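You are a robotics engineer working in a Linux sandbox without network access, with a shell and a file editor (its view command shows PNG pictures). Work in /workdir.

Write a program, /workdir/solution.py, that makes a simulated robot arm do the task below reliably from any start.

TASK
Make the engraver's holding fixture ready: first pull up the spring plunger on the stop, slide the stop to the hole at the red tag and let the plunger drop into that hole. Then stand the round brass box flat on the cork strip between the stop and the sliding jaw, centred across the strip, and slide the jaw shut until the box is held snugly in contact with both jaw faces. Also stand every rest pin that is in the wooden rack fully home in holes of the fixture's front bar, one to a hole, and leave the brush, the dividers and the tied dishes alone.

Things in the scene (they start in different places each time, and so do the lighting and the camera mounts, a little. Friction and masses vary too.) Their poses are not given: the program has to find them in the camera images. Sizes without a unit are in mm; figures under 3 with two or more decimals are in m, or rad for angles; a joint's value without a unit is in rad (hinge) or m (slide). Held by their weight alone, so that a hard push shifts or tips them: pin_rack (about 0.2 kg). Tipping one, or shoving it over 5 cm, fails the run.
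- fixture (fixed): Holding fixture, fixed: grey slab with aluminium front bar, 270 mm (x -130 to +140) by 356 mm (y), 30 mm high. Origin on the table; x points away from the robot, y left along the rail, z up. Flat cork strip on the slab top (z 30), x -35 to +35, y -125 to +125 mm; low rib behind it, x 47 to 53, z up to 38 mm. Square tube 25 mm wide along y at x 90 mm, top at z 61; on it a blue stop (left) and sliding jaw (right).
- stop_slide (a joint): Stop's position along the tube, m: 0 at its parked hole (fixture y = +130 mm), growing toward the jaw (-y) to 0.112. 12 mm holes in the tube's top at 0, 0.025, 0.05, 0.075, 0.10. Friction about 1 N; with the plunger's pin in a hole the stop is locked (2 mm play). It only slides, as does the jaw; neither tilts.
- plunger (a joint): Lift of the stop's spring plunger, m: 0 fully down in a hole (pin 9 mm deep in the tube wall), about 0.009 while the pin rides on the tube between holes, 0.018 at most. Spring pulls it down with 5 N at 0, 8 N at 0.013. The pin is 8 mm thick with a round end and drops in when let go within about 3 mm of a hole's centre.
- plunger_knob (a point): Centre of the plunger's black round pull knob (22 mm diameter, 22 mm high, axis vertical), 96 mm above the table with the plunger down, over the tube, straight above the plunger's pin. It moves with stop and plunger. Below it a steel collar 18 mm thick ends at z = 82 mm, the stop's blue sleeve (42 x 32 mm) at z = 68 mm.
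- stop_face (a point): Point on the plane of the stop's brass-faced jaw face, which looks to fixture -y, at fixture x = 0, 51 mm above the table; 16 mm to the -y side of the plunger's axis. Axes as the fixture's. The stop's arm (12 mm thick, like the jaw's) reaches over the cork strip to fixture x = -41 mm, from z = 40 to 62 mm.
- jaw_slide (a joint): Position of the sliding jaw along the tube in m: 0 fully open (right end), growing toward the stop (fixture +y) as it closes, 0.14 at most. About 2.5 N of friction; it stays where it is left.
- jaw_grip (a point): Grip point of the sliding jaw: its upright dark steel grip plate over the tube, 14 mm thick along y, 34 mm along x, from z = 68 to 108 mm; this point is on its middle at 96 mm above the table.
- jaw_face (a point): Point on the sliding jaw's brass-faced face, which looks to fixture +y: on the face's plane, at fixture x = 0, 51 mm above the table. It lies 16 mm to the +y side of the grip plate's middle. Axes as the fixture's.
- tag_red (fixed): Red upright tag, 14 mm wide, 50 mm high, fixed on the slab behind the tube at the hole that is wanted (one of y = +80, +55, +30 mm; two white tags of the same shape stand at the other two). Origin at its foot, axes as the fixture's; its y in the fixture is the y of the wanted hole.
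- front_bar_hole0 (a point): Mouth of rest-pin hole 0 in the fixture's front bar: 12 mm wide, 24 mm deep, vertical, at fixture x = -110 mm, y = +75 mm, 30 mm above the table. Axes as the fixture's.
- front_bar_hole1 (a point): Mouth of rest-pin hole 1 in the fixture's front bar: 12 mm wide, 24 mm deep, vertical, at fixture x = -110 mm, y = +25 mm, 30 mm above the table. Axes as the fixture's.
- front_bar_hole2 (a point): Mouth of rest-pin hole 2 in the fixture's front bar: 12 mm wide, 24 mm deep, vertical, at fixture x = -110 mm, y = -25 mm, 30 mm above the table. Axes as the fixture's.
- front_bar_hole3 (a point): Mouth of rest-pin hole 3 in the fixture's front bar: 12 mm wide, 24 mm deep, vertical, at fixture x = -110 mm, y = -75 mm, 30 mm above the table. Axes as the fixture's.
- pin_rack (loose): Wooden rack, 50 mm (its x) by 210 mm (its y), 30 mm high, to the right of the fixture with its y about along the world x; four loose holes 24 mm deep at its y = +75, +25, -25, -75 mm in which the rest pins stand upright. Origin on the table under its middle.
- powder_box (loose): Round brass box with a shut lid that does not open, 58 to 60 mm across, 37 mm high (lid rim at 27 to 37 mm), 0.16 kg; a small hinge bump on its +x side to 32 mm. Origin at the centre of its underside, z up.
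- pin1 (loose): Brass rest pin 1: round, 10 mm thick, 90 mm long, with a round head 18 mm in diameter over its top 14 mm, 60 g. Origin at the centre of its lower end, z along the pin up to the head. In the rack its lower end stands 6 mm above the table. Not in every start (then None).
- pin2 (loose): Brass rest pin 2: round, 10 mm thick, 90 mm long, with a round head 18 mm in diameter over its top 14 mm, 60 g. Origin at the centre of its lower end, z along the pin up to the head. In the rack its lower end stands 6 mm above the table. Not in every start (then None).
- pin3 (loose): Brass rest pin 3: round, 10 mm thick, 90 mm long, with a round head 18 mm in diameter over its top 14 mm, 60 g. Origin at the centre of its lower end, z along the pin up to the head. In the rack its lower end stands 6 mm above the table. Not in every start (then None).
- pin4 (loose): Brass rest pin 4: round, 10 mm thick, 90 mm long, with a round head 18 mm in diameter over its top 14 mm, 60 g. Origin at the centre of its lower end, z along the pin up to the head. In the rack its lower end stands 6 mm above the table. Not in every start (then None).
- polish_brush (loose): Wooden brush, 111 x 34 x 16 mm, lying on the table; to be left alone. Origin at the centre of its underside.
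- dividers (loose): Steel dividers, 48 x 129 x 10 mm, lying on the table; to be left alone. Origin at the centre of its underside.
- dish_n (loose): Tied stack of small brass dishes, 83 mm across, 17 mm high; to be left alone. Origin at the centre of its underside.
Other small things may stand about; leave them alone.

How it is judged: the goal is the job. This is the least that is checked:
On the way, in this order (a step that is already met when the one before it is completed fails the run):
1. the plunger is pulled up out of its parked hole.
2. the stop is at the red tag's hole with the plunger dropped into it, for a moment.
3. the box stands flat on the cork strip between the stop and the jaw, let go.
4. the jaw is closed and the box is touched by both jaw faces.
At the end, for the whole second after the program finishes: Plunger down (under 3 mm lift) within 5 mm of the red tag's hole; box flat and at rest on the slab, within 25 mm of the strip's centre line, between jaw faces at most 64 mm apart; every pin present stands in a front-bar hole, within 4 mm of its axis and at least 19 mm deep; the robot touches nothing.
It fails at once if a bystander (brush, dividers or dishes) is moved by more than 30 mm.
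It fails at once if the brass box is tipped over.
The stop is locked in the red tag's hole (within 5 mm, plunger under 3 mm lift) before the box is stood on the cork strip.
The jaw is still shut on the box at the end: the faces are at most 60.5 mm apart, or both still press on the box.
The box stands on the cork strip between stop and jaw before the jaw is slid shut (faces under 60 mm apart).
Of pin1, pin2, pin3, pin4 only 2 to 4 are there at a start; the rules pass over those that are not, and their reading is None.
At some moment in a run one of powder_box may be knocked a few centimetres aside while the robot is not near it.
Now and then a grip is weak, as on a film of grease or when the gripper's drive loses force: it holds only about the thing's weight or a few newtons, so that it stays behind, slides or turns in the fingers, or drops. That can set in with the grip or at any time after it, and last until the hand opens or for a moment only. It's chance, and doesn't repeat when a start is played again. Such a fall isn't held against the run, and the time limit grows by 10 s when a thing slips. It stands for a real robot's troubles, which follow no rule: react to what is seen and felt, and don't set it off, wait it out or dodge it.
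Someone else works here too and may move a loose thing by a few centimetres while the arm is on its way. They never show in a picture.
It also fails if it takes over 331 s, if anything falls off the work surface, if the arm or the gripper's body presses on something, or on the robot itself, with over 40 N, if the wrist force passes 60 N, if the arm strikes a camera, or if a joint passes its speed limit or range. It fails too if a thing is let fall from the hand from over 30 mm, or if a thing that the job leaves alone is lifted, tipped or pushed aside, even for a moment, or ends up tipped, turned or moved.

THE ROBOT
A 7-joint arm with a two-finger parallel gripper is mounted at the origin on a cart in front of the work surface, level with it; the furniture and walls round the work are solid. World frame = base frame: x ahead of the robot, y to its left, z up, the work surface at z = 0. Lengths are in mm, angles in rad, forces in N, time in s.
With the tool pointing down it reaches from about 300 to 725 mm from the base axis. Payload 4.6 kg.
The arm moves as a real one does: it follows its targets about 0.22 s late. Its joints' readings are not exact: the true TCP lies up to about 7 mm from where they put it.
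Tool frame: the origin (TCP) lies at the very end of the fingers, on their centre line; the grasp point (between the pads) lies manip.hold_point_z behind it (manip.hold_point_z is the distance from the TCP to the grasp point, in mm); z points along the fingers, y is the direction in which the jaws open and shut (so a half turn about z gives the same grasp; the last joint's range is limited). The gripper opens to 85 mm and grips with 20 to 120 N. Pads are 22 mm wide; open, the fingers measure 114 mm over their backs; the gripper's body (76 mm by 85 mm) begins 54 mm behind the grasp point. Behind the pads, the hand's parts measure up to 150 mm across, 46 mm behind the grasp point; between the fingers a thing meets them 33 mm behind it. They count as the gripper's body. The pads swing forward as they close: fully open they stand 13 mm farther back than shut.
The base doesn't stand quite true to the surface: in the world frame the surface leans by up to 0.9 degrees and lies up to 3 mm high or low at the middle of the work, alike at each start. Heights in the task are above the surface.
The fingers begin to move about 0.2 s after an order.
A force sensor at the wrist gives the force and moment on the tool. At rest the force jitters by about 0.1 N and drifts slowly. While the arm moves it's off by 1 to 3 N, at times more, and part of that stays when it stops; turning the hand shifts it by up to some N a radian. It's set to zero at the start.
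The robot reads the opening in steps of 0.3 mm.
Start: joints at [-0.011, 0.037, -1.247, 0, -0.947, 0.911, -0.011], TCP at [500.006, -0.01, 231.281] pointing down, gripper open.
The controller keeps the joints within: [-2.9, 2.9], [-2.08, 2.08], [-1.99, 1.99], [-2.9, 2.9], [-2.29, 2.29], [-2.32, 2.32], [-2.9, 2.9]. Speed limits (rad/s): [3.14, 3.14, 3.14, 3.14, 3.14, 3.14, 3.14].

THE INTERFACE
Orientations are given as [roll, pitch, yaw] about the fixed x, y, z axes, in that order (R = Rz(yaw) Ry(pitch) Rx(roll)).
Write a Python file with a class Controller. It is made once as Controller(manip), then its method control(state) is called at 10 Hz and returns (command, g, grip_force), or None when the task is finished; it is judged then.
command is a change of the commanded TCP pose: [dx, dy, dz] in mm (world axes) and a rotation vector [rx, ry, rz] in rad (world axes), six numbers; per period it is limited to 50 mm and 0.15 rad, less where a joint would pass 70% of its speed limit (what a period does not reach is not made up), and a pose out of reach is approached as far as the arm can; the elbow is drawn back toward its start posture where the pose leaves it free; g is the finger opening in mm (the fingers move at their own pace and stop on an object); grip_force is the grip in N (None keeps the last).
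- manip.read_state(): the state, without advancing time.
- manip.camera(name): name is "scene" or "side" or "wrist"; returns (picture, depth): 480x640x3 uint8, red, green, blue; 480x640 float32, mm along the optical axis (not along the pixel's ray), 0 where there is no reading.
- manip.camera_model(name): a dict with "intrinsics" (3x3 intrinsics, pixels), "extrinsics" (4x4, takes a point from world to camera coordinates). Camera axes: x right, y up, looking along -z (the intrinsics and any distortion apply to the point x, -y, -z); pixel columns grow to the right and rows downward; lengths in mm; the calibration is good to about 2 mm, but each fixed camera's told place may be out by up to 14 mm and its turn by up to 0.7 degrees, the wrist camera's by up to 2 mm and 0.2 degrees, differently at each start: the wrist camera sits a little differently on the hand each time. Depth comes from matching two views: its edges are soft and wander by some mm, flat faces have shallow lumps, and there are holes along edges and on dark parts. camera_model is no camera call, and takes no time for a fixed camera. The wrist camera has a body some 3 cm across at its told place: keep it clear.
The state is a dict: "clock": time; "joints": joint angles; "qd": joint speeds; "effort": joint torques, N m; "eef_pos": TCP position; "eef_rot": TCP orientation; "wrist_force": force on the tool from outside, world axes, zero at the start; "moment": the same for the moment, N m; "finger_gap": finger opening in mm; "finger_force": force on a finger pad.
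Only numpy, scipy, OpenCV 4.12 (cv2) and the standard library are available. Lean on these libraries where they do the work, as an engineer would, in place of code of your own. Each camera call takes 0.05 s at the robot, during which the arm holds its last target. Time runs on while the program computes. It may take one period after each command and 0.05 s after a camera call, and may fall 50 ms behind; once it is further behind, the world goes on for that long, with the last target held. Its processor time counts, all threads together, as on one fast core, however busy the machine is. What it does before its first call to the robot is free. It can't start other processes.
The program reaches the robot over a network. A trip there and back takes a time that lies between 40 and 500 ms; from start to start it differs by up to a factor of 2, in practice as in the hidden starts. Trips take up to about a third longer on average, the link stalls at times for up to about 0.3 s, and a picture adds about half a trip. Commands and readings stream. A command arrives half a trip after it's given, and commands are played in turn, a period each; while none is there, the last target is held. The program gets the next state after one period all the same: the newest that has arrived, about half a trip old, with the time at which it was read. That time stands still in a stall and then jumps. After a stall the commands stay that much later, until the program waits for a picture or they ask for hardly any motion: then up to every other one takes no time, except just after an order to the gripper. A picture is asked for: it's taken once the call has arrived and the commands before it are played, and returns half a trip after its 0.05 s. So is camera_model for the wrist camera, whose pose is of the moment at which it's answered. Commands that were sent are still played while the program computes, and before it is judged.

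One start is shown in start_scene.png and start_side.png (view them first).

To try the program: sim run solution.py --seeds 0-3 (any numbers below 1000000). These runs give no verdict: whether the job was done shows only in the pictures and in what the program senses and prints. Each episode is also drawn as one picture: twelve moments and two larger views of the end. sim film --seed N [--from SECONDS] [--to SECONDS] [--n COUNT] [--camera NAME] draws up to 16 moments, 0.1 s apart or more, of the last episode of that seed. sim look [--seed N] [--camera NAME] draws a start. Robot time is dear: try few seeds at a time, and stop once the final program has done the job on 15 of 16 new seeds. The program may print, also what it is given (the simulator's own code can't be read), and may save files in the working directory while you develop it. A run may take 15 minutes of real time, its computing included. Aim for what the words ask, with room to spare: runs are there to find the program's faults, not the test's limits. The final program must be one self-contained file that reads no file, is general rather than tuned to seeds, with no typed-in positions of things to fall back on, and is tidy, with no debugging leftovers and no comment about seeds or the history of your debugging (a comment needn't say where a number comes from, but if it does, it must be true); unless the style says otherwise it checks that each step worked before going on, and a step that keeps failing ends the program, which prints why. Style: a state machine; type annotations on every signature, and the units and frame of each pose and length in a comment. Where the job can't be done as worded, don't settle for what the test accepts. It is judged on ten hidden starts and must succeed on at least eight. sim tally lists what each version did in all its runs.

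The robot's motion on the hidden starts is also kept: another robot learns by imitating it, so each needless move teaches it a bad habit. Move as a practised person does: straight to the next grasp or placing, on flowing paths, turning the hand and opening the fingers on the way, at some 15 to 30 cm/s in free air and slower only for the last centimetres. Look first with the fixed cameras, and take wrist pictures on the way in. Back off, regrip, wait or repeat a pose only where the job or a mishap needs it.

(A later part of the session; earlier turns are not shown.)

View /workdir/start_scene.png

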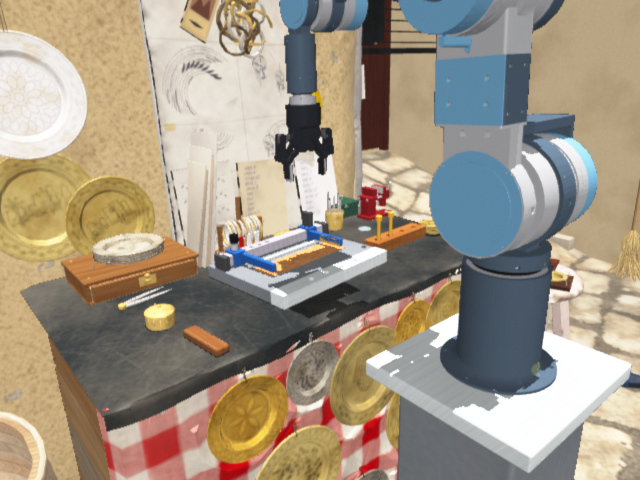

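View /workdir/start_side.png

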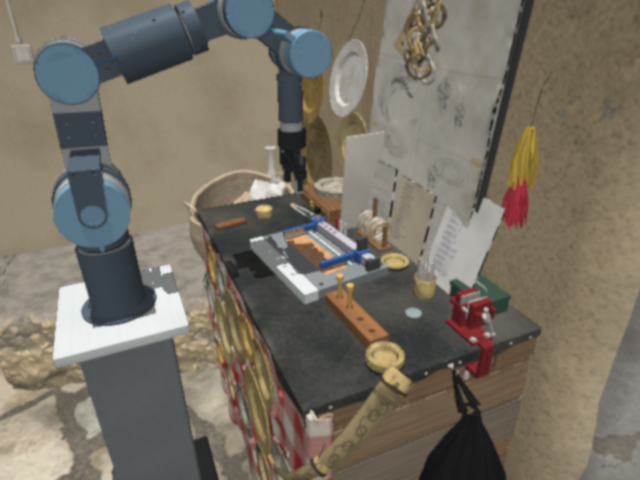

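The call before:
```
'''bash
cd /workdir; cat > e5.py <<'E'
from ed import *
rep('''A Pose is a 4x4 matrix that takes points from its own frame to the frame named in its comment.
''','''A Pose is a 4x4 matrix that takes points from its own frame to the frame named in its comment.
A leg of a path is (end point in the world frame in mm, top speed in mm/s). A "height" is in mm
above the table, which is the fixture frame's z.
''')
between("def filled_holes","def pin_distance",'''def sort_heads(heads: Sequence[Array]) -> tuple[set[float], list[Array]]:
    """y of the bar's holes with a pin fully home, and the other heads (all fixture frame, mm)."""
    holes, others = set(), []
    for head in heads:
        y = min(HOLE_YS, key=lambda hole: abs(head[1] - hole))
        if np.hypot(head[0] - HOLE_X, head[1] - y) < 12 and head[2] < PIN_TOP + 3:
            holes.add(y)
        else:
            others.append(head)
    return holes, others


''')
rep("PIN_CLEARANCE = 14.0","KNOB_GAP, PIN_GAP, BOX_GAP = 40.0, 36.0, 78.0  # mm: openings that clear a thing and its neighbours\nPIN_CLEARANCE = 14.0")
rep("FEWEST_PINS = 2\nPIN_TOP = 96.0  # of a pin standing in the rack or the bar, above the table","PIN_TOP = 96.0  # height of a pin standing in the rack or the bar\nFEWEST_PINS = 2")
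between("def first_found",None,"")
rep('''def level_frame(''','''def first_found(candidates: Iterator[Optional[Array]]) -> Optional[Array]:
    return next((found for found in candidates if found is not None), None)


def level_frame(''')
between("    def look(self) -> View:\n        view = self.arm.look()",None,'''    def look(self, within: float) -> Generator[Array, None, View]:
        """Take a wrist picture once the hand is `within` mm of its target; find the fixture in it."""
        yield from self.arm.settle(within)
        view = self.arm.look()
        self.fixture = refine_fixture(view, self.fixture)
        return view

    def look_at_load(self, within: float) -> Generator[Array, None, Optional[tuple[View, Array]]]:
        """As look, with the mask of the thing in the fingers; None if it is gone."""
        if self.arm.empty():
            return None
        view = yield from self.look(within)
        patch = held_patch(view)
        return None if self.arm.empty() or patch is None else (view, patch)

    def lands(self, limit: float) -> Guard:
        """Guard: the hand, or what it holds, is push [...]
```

```text
"""Make the engraver's holding fixture ready: set the stop, clamp the box, stand the rest pins.

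Units: lengths in mm, angles in rad, forces in N, times in s.
Frames: world = robot base as the joint readings put it; fixture = origin on the table, x away
from the robot, y along the rail; tool = origin at the TCP, z along the fingers, y across the jaws.
A Pose is a 4x4 matrix that takes points from its own frame to the frame named in its comment.
A leg of a path is (end point in the world frame in mm, top speed in mm/s). A "height" is in mm
above the table, which is the fixture frame's z.

The joint readings misplace the hand by some mm, differently all over the table, so the fixture is
found anew in each wrist picture and every fine move is made from a picture taken close by.
"""
from __future__ import annotations

from collections import Counter
from dataclasses import dataclass, replace
from enum import Enum, auto
from typing import Any, Callable, Generator, Iterator, Optional, Sequence

import cv2
import numpy as np
from scipy.ndimage import gaussian_filter1d, map_coordinates
from scipy.optimize import least_squares
from scipy.spatial.transform import Rotation

Array = np.ndarray
Pose = np.ndarray
Leg = tuple[Array, float]  # end point (world, mm) and top speed (mm/s) of one leg of a path
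Guard = Callable[[], bool]  # true when a move must be broken off

# The fixture: mm, fixture frame.
SLAB_TOP, SLAB_FRONT, SLAB_BACK, SLAB_HALF = 30.0, -130.0, 140.0, 178.0
CORK_HALF = 35.0  # along x
RAIL_X, PARKED_Y = 90.0, 130.0
TAG_X, TAG_YS = 130.0, (80.0, 55.0, 30.0)
KNOB_TOP, KNOB_RADIUS = 107.0, 11.0  # plunger down
GRIP_HEIGHT = 96.0  # of the knob's centre and of the jaw's grip point
FACE_OFFSET = 16.0  # along y, from the knob or the grip plate to its jaw face
PLATE_THICKNESS = 14.0  # of the jaw's grip plate, along y
ARM_TOP, ARM_HALF = 62.0, 6.0  # height and half thickness of the blue arms
JAW_OPEN_Y = -95.0  # a place of the jaw's face that leaves room to work
HOLE_X, HOLE_YS, HOLE_DEPTH = -110.0, (75.0, 25.0, -25.0, -75.0), 24.0

# The loose things: mm, their own frames.
BOX_RADIUS, BOX_TOP, DOME_RADIUS = 28.7, 36.9, 62.0  # the lid is a dome with its crown at BOX_TOP
WIDEST_BOX, RACK_LENGTH = 60.0, 210.0
PIN_LENGTH, PIN_RADIUS, HEAD_LENGTH, HEAD_RADIUS = 90.0, 5.0, 14.0, 9.0
PIN_TOP = 96.0  # height of a pin standing in the rack or the bar
FEWEST_PINS = 2

# The hand: mm, tool frame.
PAD_HALF, FINGER_THICKNESS, FULL_GAP = 11.0, 14.5, 85.0

PERIOD = 0.1  # s
FREE_SPEED, CAREFUL_SPEED, NEAR_SPEED = 260.0, 160.0, 110.0  # mm/s
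ACCELERATION = 750.0  # mm/s^2
TURN_LENGTH = 200.0  # mm of path that a turn of 1 rad counts for
PICTURE_AGE = 0.055  # s by which a picture is older than the state read just after it
RAIL_LEAN = np.radians(25.0)  # toward the robot: keeps the camera off the things behind the rail
SLANT_SIDE = np.radians(-66.0)  # fixture azimuth toward which a slanting hand leans at the bar
BOX_GRIP = 8.0  # mm from the box's underside up to the TCP
JAW_PLAY = 11.0  # mm from each pad to the jaw's grip plate as the fingers straddle it
PIN_HOVER = 15.0  # mm from the bar up to the pin's tip when the two are lined up
KNOB_GAP, PIN_GAP, BOX_GAP = 40.0, 36.0, 78.0  # mm: openings that clear a thing and its neighbours
PIN_CLEARANCE = 14.0  # mm by which the fingers open wider than a fallen pin
MAX_TRIES = 8  # of one step on one thing

UP = np.array([0.0, 0.0, 1.0])
POINT_DOWN = np.diag([1.0, -1.0, -1.0])  # tool orientation with the fingers down, at yaw 0


class StepFailed(Exception):
    """The job cannot go on; the message says why."""


# ------------------------------------------------------------------------------------- geometry

def vec(x: float, y: float, z: float) -> Array:
    return np.array([x, y, z], float)


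def unit(v: Array) -> Array:
    return v / max(float(np.linalg.norm(v)), 1e-12)


def make_pose(rot: Array, pos: Array) -> Pose:
    pose = np.eye(4)
    pose[:3, :3], pose[:3, 3] = rot, pos
    return pose


def apply(pose: Pose, points: Array) -> Array:
    """Take points (..., 3; mm) from the pose's own frame to its parent frame."""
    return points @ pose[:3, :3].T + pose[:3, 3]


def unapply(pose: Pose, points: Array) -> Array:
    """Take points (..., 3; mm) from the pose's parent frame to its own frame."""
    return (points - pose[:3, 3]) @ pose[:3, :3]


def turn(rotvec: Array) -> Array:
    return Rotation.from_rotvec(rotvec).as_matrix()


def swing(a: Array, b: Array) -> Array:
    """Rotation vector (rad) of the shortest turn from unit vector a to unit vector b."""
    axis = np.cross(a, b)
    return unit(axis) * np.arctan2(np.linalg.norm(axis), a @ b)


def split_turn(rot: Array) -> Array:
    """Tool orientation as (tilt about x, tilt about y, yaw), rad; the inverse of join_turn."""
    tilt = swing(-UP, rot[:, 2])
    level = turn(-tilt) @ rot
    return vec(tilt[0], tilt[1], np.arctan2(level[1, 0], level[0, 0]))


def join_turn(angles: Array) -> Array:
    return turn(vec(angles[0], angles[1], 0.0)) @ turn(angles[2] * UP) @ POINT_DOWN


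def tool_pose(state: dict[str, Any]) -> Pose:
    """Pose of the tool in the world frame (mm) from a robot state."""
    return make_pose(Rotation.from_euler("xyz", state["eef_rot"]).as_matrix(), state["eef_pos"])


def first_found(candidates: Iterator[Optional[Array]]) -> Optional[Array]:
    return next((found for found in candidates if found is not None), None)


def level_frame(points: Array, bands: Sequence[float]) -> Pose:
    """Frame whose xy plane fits the bulk of near-level points (n, 3; mm), in the points' frame.

    bands: narrowing half widths (mm) within which points count.
    """
    design = np.c_[points[:, :2], np.ones(len(points))]
    plane = vec(0.0, 0.0, np.median(points[:, 2]))
    for band in bands:
        near = np.abs(design @ plane - points[:, 2]) < band
        plane = np.linalg.lstsq(design[near], points[near, 2], rcond=None)[0]
    return make_pose(turn(swing(UP, unit(vec(-plane[0], -plane[1], 1.0)))), plane[2] * UP)


def fit_circle(xy: Array, radius: float) -> tuple[Array, float]:
    """Centre (mm) of a disc of known radius covered by points (n, 2; mm), and the misfit (mm)."""
    centre = (np.percentile(xy, 1, axis=0) + np.percentile(xy, 99, axis=0)) / 2
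    rim = xy[np.argmax((xy - centre) @ ring(48).T, axis=0)]
    fit = least_squares(lambda c: np.linalg.norm(rim - c, axis=1) - radius, centre, loss="cauchy")
    return fit.x, float(np.percentile(np.abs(fit.fun), 70))


def ring(count: int) -> Array:
    """Unit vectors (count, 2) spread evenly round a circle."""
    angle = np.arange(count) * 2 * np.pi / count
    return np.c_[np.cos(angle), np.sin(angle)]


# ------------------------------------------------------------------------------------- pictures

class View:
    """One picture with the world point (mm) of each pixel."""

    def __init__(self, rgb: Array, depth: Array, intrinsics: Array, camera: Pose,
                 tool: Optional[Pose] = None) -> None:
        """camera, tool: poses in the world frame (mm); tool only for the wrist camera."""
        self.rgb, self.depth, self.intrinsics = rgb, depth, intrinsics
        self.camera, self.tool = camera, tool
        rows, cols = np.indices(depth.shape, dtype=np.float32)
        (fx, _, cx), (_, fy, cy) = intrinsics[:2].tolist()
        local = cv2.merge([(cols - cx) / fx * depth, (cy - rows) / fy * depth, -depth])
        self.points = cv2.transform(local, camera[:3])
        self.measured = depth > 0
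        self.valid = self.measured.copy()  # measured, and no part of the hand
        if tool is not None:
            x, y, z = cv2.split(self.in_frame(tool))
            hand = self.measured & (z < 2) & (np.abs(x) < 45) & (np.abs(y) < 80)
            self.valid &= cv2.dilate(hand.astype(np.uint8), np.ones((9, 9))) == 0
        red, green, blue = cv2.split(rgb.astype(np.float32))
        self.grey = (red + green + blue) / 3
        self.warmth = (red + green) / 2 - blue
        self.hue = (green - blue) / np.maximum(red - blue, 1)  # 0 red to 1 yellow
        self.warm = (red - blue > 0.17 * red + 4) & (self.hue > 0.25)  # brass, wood and cork
        self.blue = (blue > 1.3 * red + 5) & (blue > 1.1 * green)
        self.red = red > 1.7 * np.maximum(green, blue) + 5

    def in_frame(self, pose: Pose) -> Array:
        """Each pixel's point (mm) in the frame with the given world pose."""
        return cv2.transform(self.points, np.linalg.inv(pose)[:3])

    def sample(self, image: Array, points: Array, order: int = 1) -> Array:
        """The image's values where world points (..., 3; mm) appear; nan outside the picture."""
        x, y, z = np.moveaxis(unapply(self.camera, points), -1, 0)
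        (fx, _, cx), (_, fy, cy) = self.intrinsics[:2]
        ahead = np.maximum(-z, 1.0)
        where = [cy - fy * y / ahead, cx + fx * x / ahead]
        return map_coordinates(image, where, output=np.float32, order=order, cval=np.nan)


def blobs(mask: Array, least: int) -> Iterator[Array]:
    """Masks of the connected patches of at least `least` pixels, the largest first."""
    _, labels, stats, _ = cv2.connectedComponentsWithStats(mask.astype(np.uint8))
    for label in 1 + np.argsort(-stats[1:, cv2.CC_STAT_AREA]):
        if stats[label, cv2.CC_STAT_AREA] >= least:
            yield labels == label


def filled(mask: Array) -> Array:
    """The mask with its holes (highlights, missing depth) filled."""
    image = mask.astype(np.uint8)
    outlines, _ = cv2.findContours(image, cv2.RETR_EXTERNAL, cv2.CHAIN_APPROX_SIMPLE)
    return cv2.drawContours(image, outlines, -1, 1, cv2.FILLED) > 0


def mount_error(view: View, gap: float) -> Array:
    """How far (tool frame, mm) the wrist camera misplaces the open pads, `gap` mm apart."""
    x, y, z = view.in_frame(view.tool)[view.measured].T
    along = (z > -42) & (z < -20)
    error = np.zeros(3)
    for _ in range(2):
        across = np.abs(y - error[1]) - gap / 2
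        inner = along & (np.abs(across) < 4) & (np.abs(x - error[0]) < 6)
        flank = along & (np.abs(across - 4.5) < 2) & (np.abs(x - error[0] - PAD_HALF) < 4)
        if min(inner.sum(), flank.sum()) < 50:
            raise StepFailed("the wrist camera does not show the finger pads")
        error[0] = np.median(x[flank]) - PAD_HALF
        error[1] = np.median(y[inner] - np.sign(y[inner]) * gap / 2)
    return error


# ---------------------------------------------------------------------------- seeing the fixture

def find_fixture(view: View) -> Pose:
    """Rough pose of the fixture in the world frame (mm), from a wrist picture of all its slab."""
    z = view.points[..., 2]
    band = view.valid & (np.abs(z - SLAB_TOP) < 14)
    if band.sum() < 5000:
        raise StepFailed("the fixture is not under the wrist camera")
    top = level_frame(view.points[band][::9], (6, 3, 2))
    points = view.in_frame(top)
    flat = (view.valid & ~view.warm & (np.abs(points[..., 2]) < 3)).astype(np.uint8)
    for slab in blobs(cv2.morphologyEx(flat, cv2.MORPH_OPEN, np.ones((5, 5))), 5000):
        yaw = (np.radians(cv2.minAreaRect(points[slab][:, :2].copy())[2]) + np.pi / 4) % (np.pi / 2)
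        rot = turn((yaw - np.pi / 4) * UP)
        x, y, _ = (points[slab] @ rot).T
        rows = x < x.min() + 60
        left, right = np.percentile(y[rows], [99.8, 0.2])
        if abs(left - right - 2 * SLAB_HALF) < 20:
            origin = vec(np.percentile(x, 0.1) - SLAB_FRONT, (left + right) / 2, -SLAB_TOP)
            return top @ make_pose(rot, rot @ origin)
    raise StepFailed("no slab of the fixture's size is under the wrist camera")


def edge_offsets(view: View, fixture: Pose, height: Array, edge: Array, outward: Array,
                 cork: bool, reach: float) -> Array:
    """How far (mm) along `outward` the picture shows edge points (n, 3; fixture frame) to lie.

    The edge is the cork's border or the slab's outline; height holds each pixel's height above
    the slab (mm). The result is nan where the edge is not seen within `reach` mm.
    """
    steps = np.arange(-reach - 2, reach + 2.01, 0.25)
    lines = apply(fixture, edge[:, None] + steps[:, None] * outward)
    fall = -np.gradient(view.sample(view.warmth if cork else view.grey, lines), axis=1)
    inside = view.sample(height, lines - fixture[:3, :3] @ outward * 3.5, order=0)
    outside = view.sample(height, lines + fixture[:3, :3] @ outward * 3.5, order=0)
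    plausible = (np.abs(inside) < 3.5) & (np.abs(outside) < 3.5 if cork else outside < -8)
    fall = np.clip(np.nan_to_num(fall), 0, None)
    peak = steps[np.argmax(fall * plausible, axis=1)]
    weight = fall * (np.abs(steps - peak[:, None]) < 1.6)
    seen = plausible.any(axis=1) & (weight.sum(axis=1) > 14) & (np.abs(peak) <= reach)
    return np.where(seen, weight @ steps / np.maximum(weight.sum(axis=1), 1e-6), np.nan)


def refine_fixture(view: View, fixture: Pose) -> Pose:
    """Pose of the fixture in the world frame (mm) that fits the slab's top and its edges."""
    x, y, z = cv2.split(points := view.in_frame(fixture))
    top = (view.valid & (x > SLAB_FRONT + 5) & (x < SLAB_BACK - 5) & (np.abs(y) < SLAB_HALF - 5)
           & (np.abs(z - SLAB_TOP) < 12))
    if top.sum() < 4000:
        return fixture
    fixture = fixture @ level_frame(points[top][::7], (6, 3, 1.5)) @ make_pose(np.eye(3), -SLAB_TOP * UP)
    height = np.where(view.valid, view.in_frame(fixture)[..., 2] - SLAB_TOP, np.nan)
    ys, xs = np.arange(-168.0, 169.0, 4.0), np.arange(SLAB_FRONT + 6, 60.0, 3.0)
    edges = [(np.c_[0 * ys + SLAB_FRONT, ys], vec(-1, 0, 0), False)]
    for side in (-1, 1):
        edges.append((np.c_[xs, 0 * xs + side * (SLAB_HALF - 0.4)], vec(0, side, 0), False))
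        edges.append((np.c_[0 * ys + side * CORK_HALF, 0.7 * ys], vec(side, 0, 0), True))
    for reach in (9.0, 3.0):
        eye = unapply(fixture, view.camera[:3, 3])
        rows = [np.c_[np.diag([0.1, 0.1, 30.0]), np.zeros(3)]]  # keeps what no edge shows
        for xy, outward, cork in edges:
            edge = np.c_[xy, np.full(len(xy), SLAB_TOP)]
            if not cork and (eye - edge[0]) @ outward > 0:
                continue  # the slab's side face hides the outline
            offset = edge_offsets(view, fixture, height, edge, outward, cork, reach)
            row = np.c_[np.tile(outward[:2], (len(edge), 1)), np.cross(edge, outward)[:, 2], offset]
            if np.isfinite(offset).sum() >= 6:
                rows.append(row[np.isfinite(offset)])
        system = np.vstack(rows)
        dx, dy, yaw = least_squares(lambda p: system[:, :3] @ p - system[:, 3], np.zeros(3),
                                    loss="soft_l1", f_scale=0.3, x_scale=[1, 1, 0.01]).x
        fixture = fixture @ make_pose(turn(yaw * UP), vec(dx, dy, 0))
    return fixture


def find_red_tag(view: View, fixture: Pose) -> Optional[float]:
    """y (fixture frame, mm) of the hole at the red tag."""
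    body = np.stack(np.meshgrid([TAG_X], np.arange(-5.0, 6.0), np.arange(34.0, 79.0, 2)), -1)
< truncated lines 309-483 >
...s((5, 5))) > 0) & view.measured]
    if len(core) < 60:
        return None
    core = core[::max(1, len(core) // 300)].astype(float)
    centre = core.mean(axis=0)
    axis = np.linalg.svd(core - centre, full_matrices=False)[2][0]
    along = (core - centre) @ axis
    low, high = np.percentile(along, [1, 99])
    if not 60 < high - low < 105:
        return None
    eye = view.camera[:3, 3]
    grown = cv2.dilate(blob.astype(np.uint8), np.ones((3, 3))) > 0
    shape = (grown & (view.warmth > np.median(view.warmth[blob]) / 2) | filled(blob)
             & (cv2.erode(blob.astype(np.uint8), np.ones((3, 3))) > 0)).astype(np.uint8)
    outside = (cv2.distanceTransform(1 - shape, cv2.DIST_L2, 5)
               - cv2.distanceTransform(shape, cv2.DIST_L2, 5) + shape - 0.5)  # pixels
    pixel = np.linalg.norm(centre - eye) / view.intrinsics[0, 0]  # mm

    def model(p: Array) -> Pin:
        direction = unit(p[3:])
        return Pin(p[:3] - direction * PIN_LENGTH / 2, direction)

    def misfit(p: Array) -> Array:
        pin = model(p)
        outline = np.nan_to_num(view.sample(outside, pin_outline(pin, eye)).astype(float))
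        return np.r_[pin_distance(pin, core), 3 * pixel * outline, np.linalg.norm(p[3:]) - PIN_LENGTH]

    middle = centre + axis * (low + high) / 2 + 3 * unit(centre - eye)
    fit = min((least_squares(misfit, np.r_[middle, sign * PIN_LENGTH * axis], loss="soft_l1",
                             f_scale=0.7, diff_step=1e-4, max_nfev=25, ftol=1e-4) for sign in (-1, 1)),
              key=lambda result: result.cost)
    return model(fit.x) if np.percentile(np.abs(fit.fun[:len(core)]), 80) < 1.6 else None


def held_patch(view: View) -> Optional[Array]:
    """Mask of the brass that is between the pads, with what sticks out of them; None if none is."""
    x, y, z = cv2.split(view.in_frame(view.tool))
    reach = np.hypot(x, z + 10)
    between = view.measured & (np.abs(y) < 13) & (reach < 100)
    near = cv2.dilate(between.astype(np.uint8), np.ones((5, 5))) > 0
    return next((blob for blob in blobs(filled(view.warm & near), 100)
                 if (blob & between & (reach < 32)).sum() > 50), None)


def find_fallen_pin(view: View, fixture: Pose, hue: float) -> Optional[Pin]:
    """A pin of the given hue (see View) that lies or leans anywhere in the picture."""
    x, y, z = cv2.split(view.in_frame(fixture))
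    cork = (np.abs(x) < CORK_HALF + 3) & (np.abs(y) < SLAB_HALF) & (z < SLAB_TOP + 2.5)
    brass = view.warm & (np.abs(cv2.medianBlur(view.hue, 3) - hue) < 0.1) & ~cork
    brass &= ~view.measured | (view.valid & (z > -8) & (z < PIN_TOP + 25))
    brass = cv2.morphologyEx(filled(brass).astype(np.uint8), cv2.MORPH_OPEN, np.ones((4, 4)))
    for blob in blobs(brass, 250):
        pin = fit_pin(view, blob)
        if pin is not None and pin.axis @ fixture[:3, 2] < 0.97:
            return pin
    return None


@dataclass
class PinGrasp:
    """A way to take a fallen pin with the fingertips, the hand coming from beyond its head."""

    slant: float  # rad between the hand and the pin's axis
    roll: float  # rad round the pin's axis, from straight above
    station: float  # mm along the pin from its tip
    flipped: bool = False  # by a half turn of the hand

    @property
    def width(self) -> float:
        """Of the pin where it is gripped, mm."""
        return 2 * (HEAD_RADIUS if self.station > PIN_LENGTH - HEAD_LENGTH else PIN_RADIUS)

    @property
    def room(self) -> float:
        """Height (mm) of the gripped point over what the pin lies on."""
        return float(np.interp(self.station, [0, PIN_LENGTH - HEAD_LENGTH], [PIN_RADIUS, HEAD_RADIUS]))

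    def pose(self, pin: Pin, up: Array) -> Pose:
        """Of the tool in the world frame, mm."""
        below = turn(self.roll * pin.axis) @ unit(pin.axis * (pin.axis @ up) - up)
        z = np.sin(self.slant) * below - np.cos(self.slant) * pin.axis
        x = (np.cos(self.slant) * below + np.sin(self.slant) * pin.axis) * (1 if self.flipped else -1)
        y = np.cross(z, x)
        sideways = 6.0 * (x @ up)  # mm: puts the pin near the pads' lower corners
        corner = (PAD_HALF - abs(sideways)) * abs(x @ up) + (self.width / 2 + 7) * abs(y @ up)
        depth = (self.room - 1.5 - corner) / max(-z @ up, 0.3)
        return make_pose(np.c_[x, y, z], pin.tip + self.station * pin.axis + sideways * x + depth * z)


def choose_pin_grasp(view: View, pin: Pin, up: Array) -> Optional[PinGrasp]:
    """The best grasp with free room: slanting if possible, so that the pin can be stood up."""
    points = view.points[::2, ::2][view.valid[::2, ::2]]
    points = points[np.linalg.norm(points - pin.tip, axis=1) < 320]
    points = points[pin_distance(pin, points) > 4]
    outward = unit(pin.tip * [1, 1, 0])  # from the robot's base
    head, rolls = PIN_LENGTH - HEAD_LENGTH / 2, np.radians([0.0, 12.0, -12.0])
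    slanting = [PinGrasp(slant, roll, head) for roll in rolls for slant in np.radians([15.0, 32.0, 48.0, 58.0])]
    square = [PinGrasp(np.pi / 2, roll, station, flipped) for roll in rolls
              for station in (55.0, head, 35.0, 15.0) for flipped in (False, True)]
    for grasp in slanting + square:
        pose = grasp.pose(pin, up)
        yaw = split_turn(pose[:3, :3])[2] - np.arctan2(outward[1], outward[0])
        if -pose[:3, 2] @ up < np.cos(np.radians(48.0)) or abs(pose[:3, 2] @ outward) > 0.42 or abs(yaw) > 2.3:
            continue  # too near the arm's limits
        floor = (pin.tip + grasp.station * pin.axis) @ up - grasp.room
        if count_hits(points[points @ up > floor + 3], pose, grasp.width + PIN_CLEARANCE) <= 8:
            return grasp
    return None


def count_hits(points: Array, grasp: Pose, gap: float) -> int:
    """How many world points (n, 3; mm) the hand sweeps on its way in to `grasp`, `gap` mm open."""
    x, y, z = unapply(grasp, points).T  # tool frame, mm
    tip = -13.0 * (gap / FULL_GAP) ** 2  # z of the fingertips, which draw back as they open
    fingers = ((np.abs(x) < PAD_HALF + 2) & (np.abs(y) > gap / 2 - 2) & (z < tip + 1)
               & (np.abs(y) < gap / 2 + FINGER_THICKNESS + 2))
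    links = (np.abs(x) < 23) & (np.abs(y) < 62 + gap / 5) & (z < -42)
    body = (np.hypot(x, y) < 48) & (z < -68)
    camera = (np.hypot(x - 74, y - 19) < 28) & (z < -115)
    return int((fingers | links | body | camera).sum())


# --------------------------------------------------------------------------------------- motion

def round_corners(points: Array, speeds: Sequence[float], bend: float) -> tuple[Array, Array]:
    """Closely spaced points (mm) and top speeds (mm/s) of a polyline with corners cut `bend` mm."""
    legs = np.diff(points, axis=0)
    lengths = np.linalg.norm(legs, axis=1)
    cuts = np.r_[0, np.minimum(bend, np.minimum(lengths[:-1], lengths[1:]) / 2), 0]
    t = np.linspace(0, 1, 60, endpoint=False)[:, None]
    path, limit = [], []
    for k, leg in enumerate(legs):
        start, end = points[k] + unit(leg) * cuts[k], points[k + 1] - unit(leg) * cuts[k + 1]
        path.append(start + t * (end - start))
        limit.append(np.full(len(t), speeds[k]))
        if k + 1 < len(legs):
            after = points[k + 1] + unit(legs[k + 1]) * cuts[k + 1]
            path.append((1 - t) ** 2 * end + 2 * t * (1 - t) * points[k + 1] + t ** 2 * after)
            corner = np.linalg.norm(unit(legs[k + 1]) - unit(leg))
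            through = np.sqrt(2 * ACCELERATION * max(cuts[k + 1], 1.0) / max(corner, 1e-3))
            limit.append(np.minimum(np.repeat(speeds[k:k + 2], len(t) // 2), through))
    return np.vstack(path + [points[-1:]]), np.r_[np.concatenate(limit), 0.0]


def plan_path(start: Pose, legs: Sequence[Leg], rot: Array, lead: Array, bend: float,
              turning: tuple[float, float]) -> list[Pose]:
    """Tool poses (world, mm), one a period, that take the point `lead` (tool, mm) along the legs.

    The hand turns to `rot` over the share `turning` of the way, never through the half turn.
    """
    corners = np.array([apply(start, lead)] + [point for point, _ in legs])
    path, speed = round_corners(corners, [top for _, top in legs], bend)
    steps = np.linalg.norm(np.diff(path, axis=0), axis=1) + 1e-6
    share = np.clip((np.r_[0, np.cumsum(steps)] / steps.sum() - turning[0]) / np.ptp(turning), 0, 1)
    share = share * share * (3 - 2 * share)
    first, last = split_turn(start[:3, :3]), split_turn(rot)
    turns = np.diff(share) * np.linalg.norm(last - first) * TURN_LENGTH
    effort = np.maximum(steps, turns)
    speed[:-1] = np.minimum(speed[:-1] * effort / steps, FREE_SPEED)
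    speed[0] = 0.0
    for k in range(len(effort)):
        speed[k + 1] = min(speed[k + 1], np.sqrt(speed[k] ** 2 + 2 * ACCELERATION * effort[k]))
    for k in reversed(range(len(effort))):
        speed[k] = min(speed[k], np.sqrt(speed[k + 1] ** 2 + 2 * ACCELERATION * effort[k]))
    times = np.r_[0, np.cumsum(2 * effort / (speed[:-1] + speed[1:]))]
    poses = []
    for time in np.linspace(0, times[-1], int(times[-1] / PERIOD) + 2)[1:]:
        turned = join_turn(first + (last - first) * np.interp(time, times, share))
        point = np.array([np.interp(time, times, column) for column in path.T])
        poses.append(make_pose(turned, point - turned @ lead))
    return poses


class Arm:
    """Moves, grips and looks. Its generators yield one command a period."""

    def __init__(self, manip: Any) -> None:
        self.manip = manip
        self.state: dict[str, Any] = manip.read_state()
        self.target = tool_pose(self.state)  # commanded tool pose, world, mm
        self.gap, self.grip_force = FULL_GAP, 30.0  # ordered opening (mm) and grip (N)
        self.bias = np.zeros(3)  # wrist force when last free and at rest, world, N
        model = manip.camera_model("wrist")
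        self.intrinsics = model["intrinsics"]
        self.mount = np.linalg.inv(model["extrinsics"] @ self.target)  # camera pose, tool, mm

    @property
    def position(self) -> Array:
        """Commanded TCP position, world, mm."""
        return self.target[:3, 3]

    @property
    def force(self) -> Array:
        """Force on the tool from outside, world, N."""
        return self.state["wrist_force"] - self.bias

    def empty(self) -> bool:
        """Whether the gripping fingers have closed as far as ordered, so hold nothing."""
        return self.state["finger_gap"] < self.gap + 2.5

    def step(self, pose: Pose) -> Array:
        """The command that makes `pose` (world, mm) the target."""
        change = Rotation.from_matrix(pose[:3, :3] @ self.target[:3, :3].T).as_rotvec()
        command = np.r_[pose[:3, 3] - self.position, change]
        self.target = pose
        return command

    def move(self, legs: Sequence[Leg], rot: Optional[Array] = None, *, lead: Array = np.zeros(3),
             bend: float = 30.0, turning: tuple[float, float] = (0.0, 1.0),
             guard: Optional[Guard] = None, until: Optional[Guard] = None) -> Generator[Array, None, bool]:
        """Follow a path (see plan_path); False if `guard` made it halt or `until` ended it early."""
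        rot = self.target[:3, :3] if rot is None else rot
        for pose in plan_path(self.target, legs, rot, lead, bend, turning):
            if guard is not None and guard():
                yield from self.halt()
                return False
            if until is not None and until():
                return False
            yield self.step(pose)
        return True

    def halt(self) -> Iterator[Array]:
        """Take the target back to where the hand was last seen to be, and come to rest there."""
        back = make_pose(self.target[:3, :3], self.state["eef_pos"])
        while (way := np.linalg.norm(back[:3, 3] - self.position)) > 25:
            yield self.step(make_pose(back[:3, :3], self.position + (back[:3, 3] - self.position) * 25 / way))
        yield self.step(back)
        for _ in range(3):
            yield np.zeros(6)

    def settle(self, within: float, guard: Optional[Guard] = None) -> Generator[Array, None, bool]:
        """Wait until the hand has caught up to `within` mm or stopped; False if the guard fired."""
        for waited in range(12):
            if guard is not None and guard():
                yield from self.halt()
                return False
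            lag = np.linalg.inv(self.target) @ tool_pose(self.state)
            behind = np.linalg.norm(apply(lag, -100 * UP) + 100 * UP) + np.linalg.norm(lag[:3, 3])
            if behind / 2 < within or (waited > 3 and np.abs(self.state["qd"]).max() < 0.006):
                break
            yield np.zeros(6)
        return True

    def grip(self, width: float, force: float) -> Generator[Array, None, bool]:
        """Close the fingers with `force` N; True if they hold something about `width` mm wide."""
        before = last = self.state
        self.gap, self.grip_force = max(width - 14, 0.0), force
        for _ in range(20):
            yield np.zeros(6)
            gap = self.state["finger_gap"]
            if gap > before["finger_gap"] - 1:
                self.bias = self.state["wrist_force"]
            still = self.state["clock"] > last["clock"] + 0.05 and abs(gap - last["finger_gap"]) < 0.5
            if gap < before["finger_gap"] - 2 and (still or self.state["finger_force"] > 0.7 * force):
                break
            last = self.state
        return -8 < self.state["finger_gap"] - width < 7

    def release(self, gap: float) -> Iterator[Array]:
        """Open the fingers to `gap` mm and wait until they have let go."""
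        free = min(self.state["finger_gap"] + 3, gap - 2)
        self.gap = gap
        for _ in range(15):
            yield np.zeros(6)
            if self.state["finger_gap"] > free:
                break

    def look(self) -> View:
        """Take a wrist picture; the hand may still be slowing down."""
        before = self.manip.read_state()
        rgb, depth = self.manip.camera("wrist")
        self.state = self.manip.read_state()
        early, late = tool_pose(before), tool_pose(self.state)
        back = min(PICTURE_AGE / max(self.state["clock"] - before["clock"], 1e-3), 1.0)
        change = Rotation.from_matrix(early[:3, :3] @ late[:3, :3].T).as_rotvec()
        tool = make_pose(turn(back * change) @ late[:3, :3], late[:3, 3] + back * (early - late)[:3, 3])
        self.bias = self.state["wrist_force"]
        if np.abs(self.state["qd"]).max() < 0.006 and np.linalg.norm(late[:3, 3] - self.position) > 3:
            self.target = late  # the controller has cut a command short
        return View(rgb, depth, self.intrinsics, tool @ self.mount, tool)

    def look_from(self, camera: str) -> View:
        """Take a picture with a fixed camera."""
        model = self.manip.camera_model(camera)
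        return View(*self.manip.camera(camera), model["intrinsics"], np.linalg.inv(model["extrinsics"]))


# -------------------------------------------------------------------------------- state machine

class State(Enum):
```

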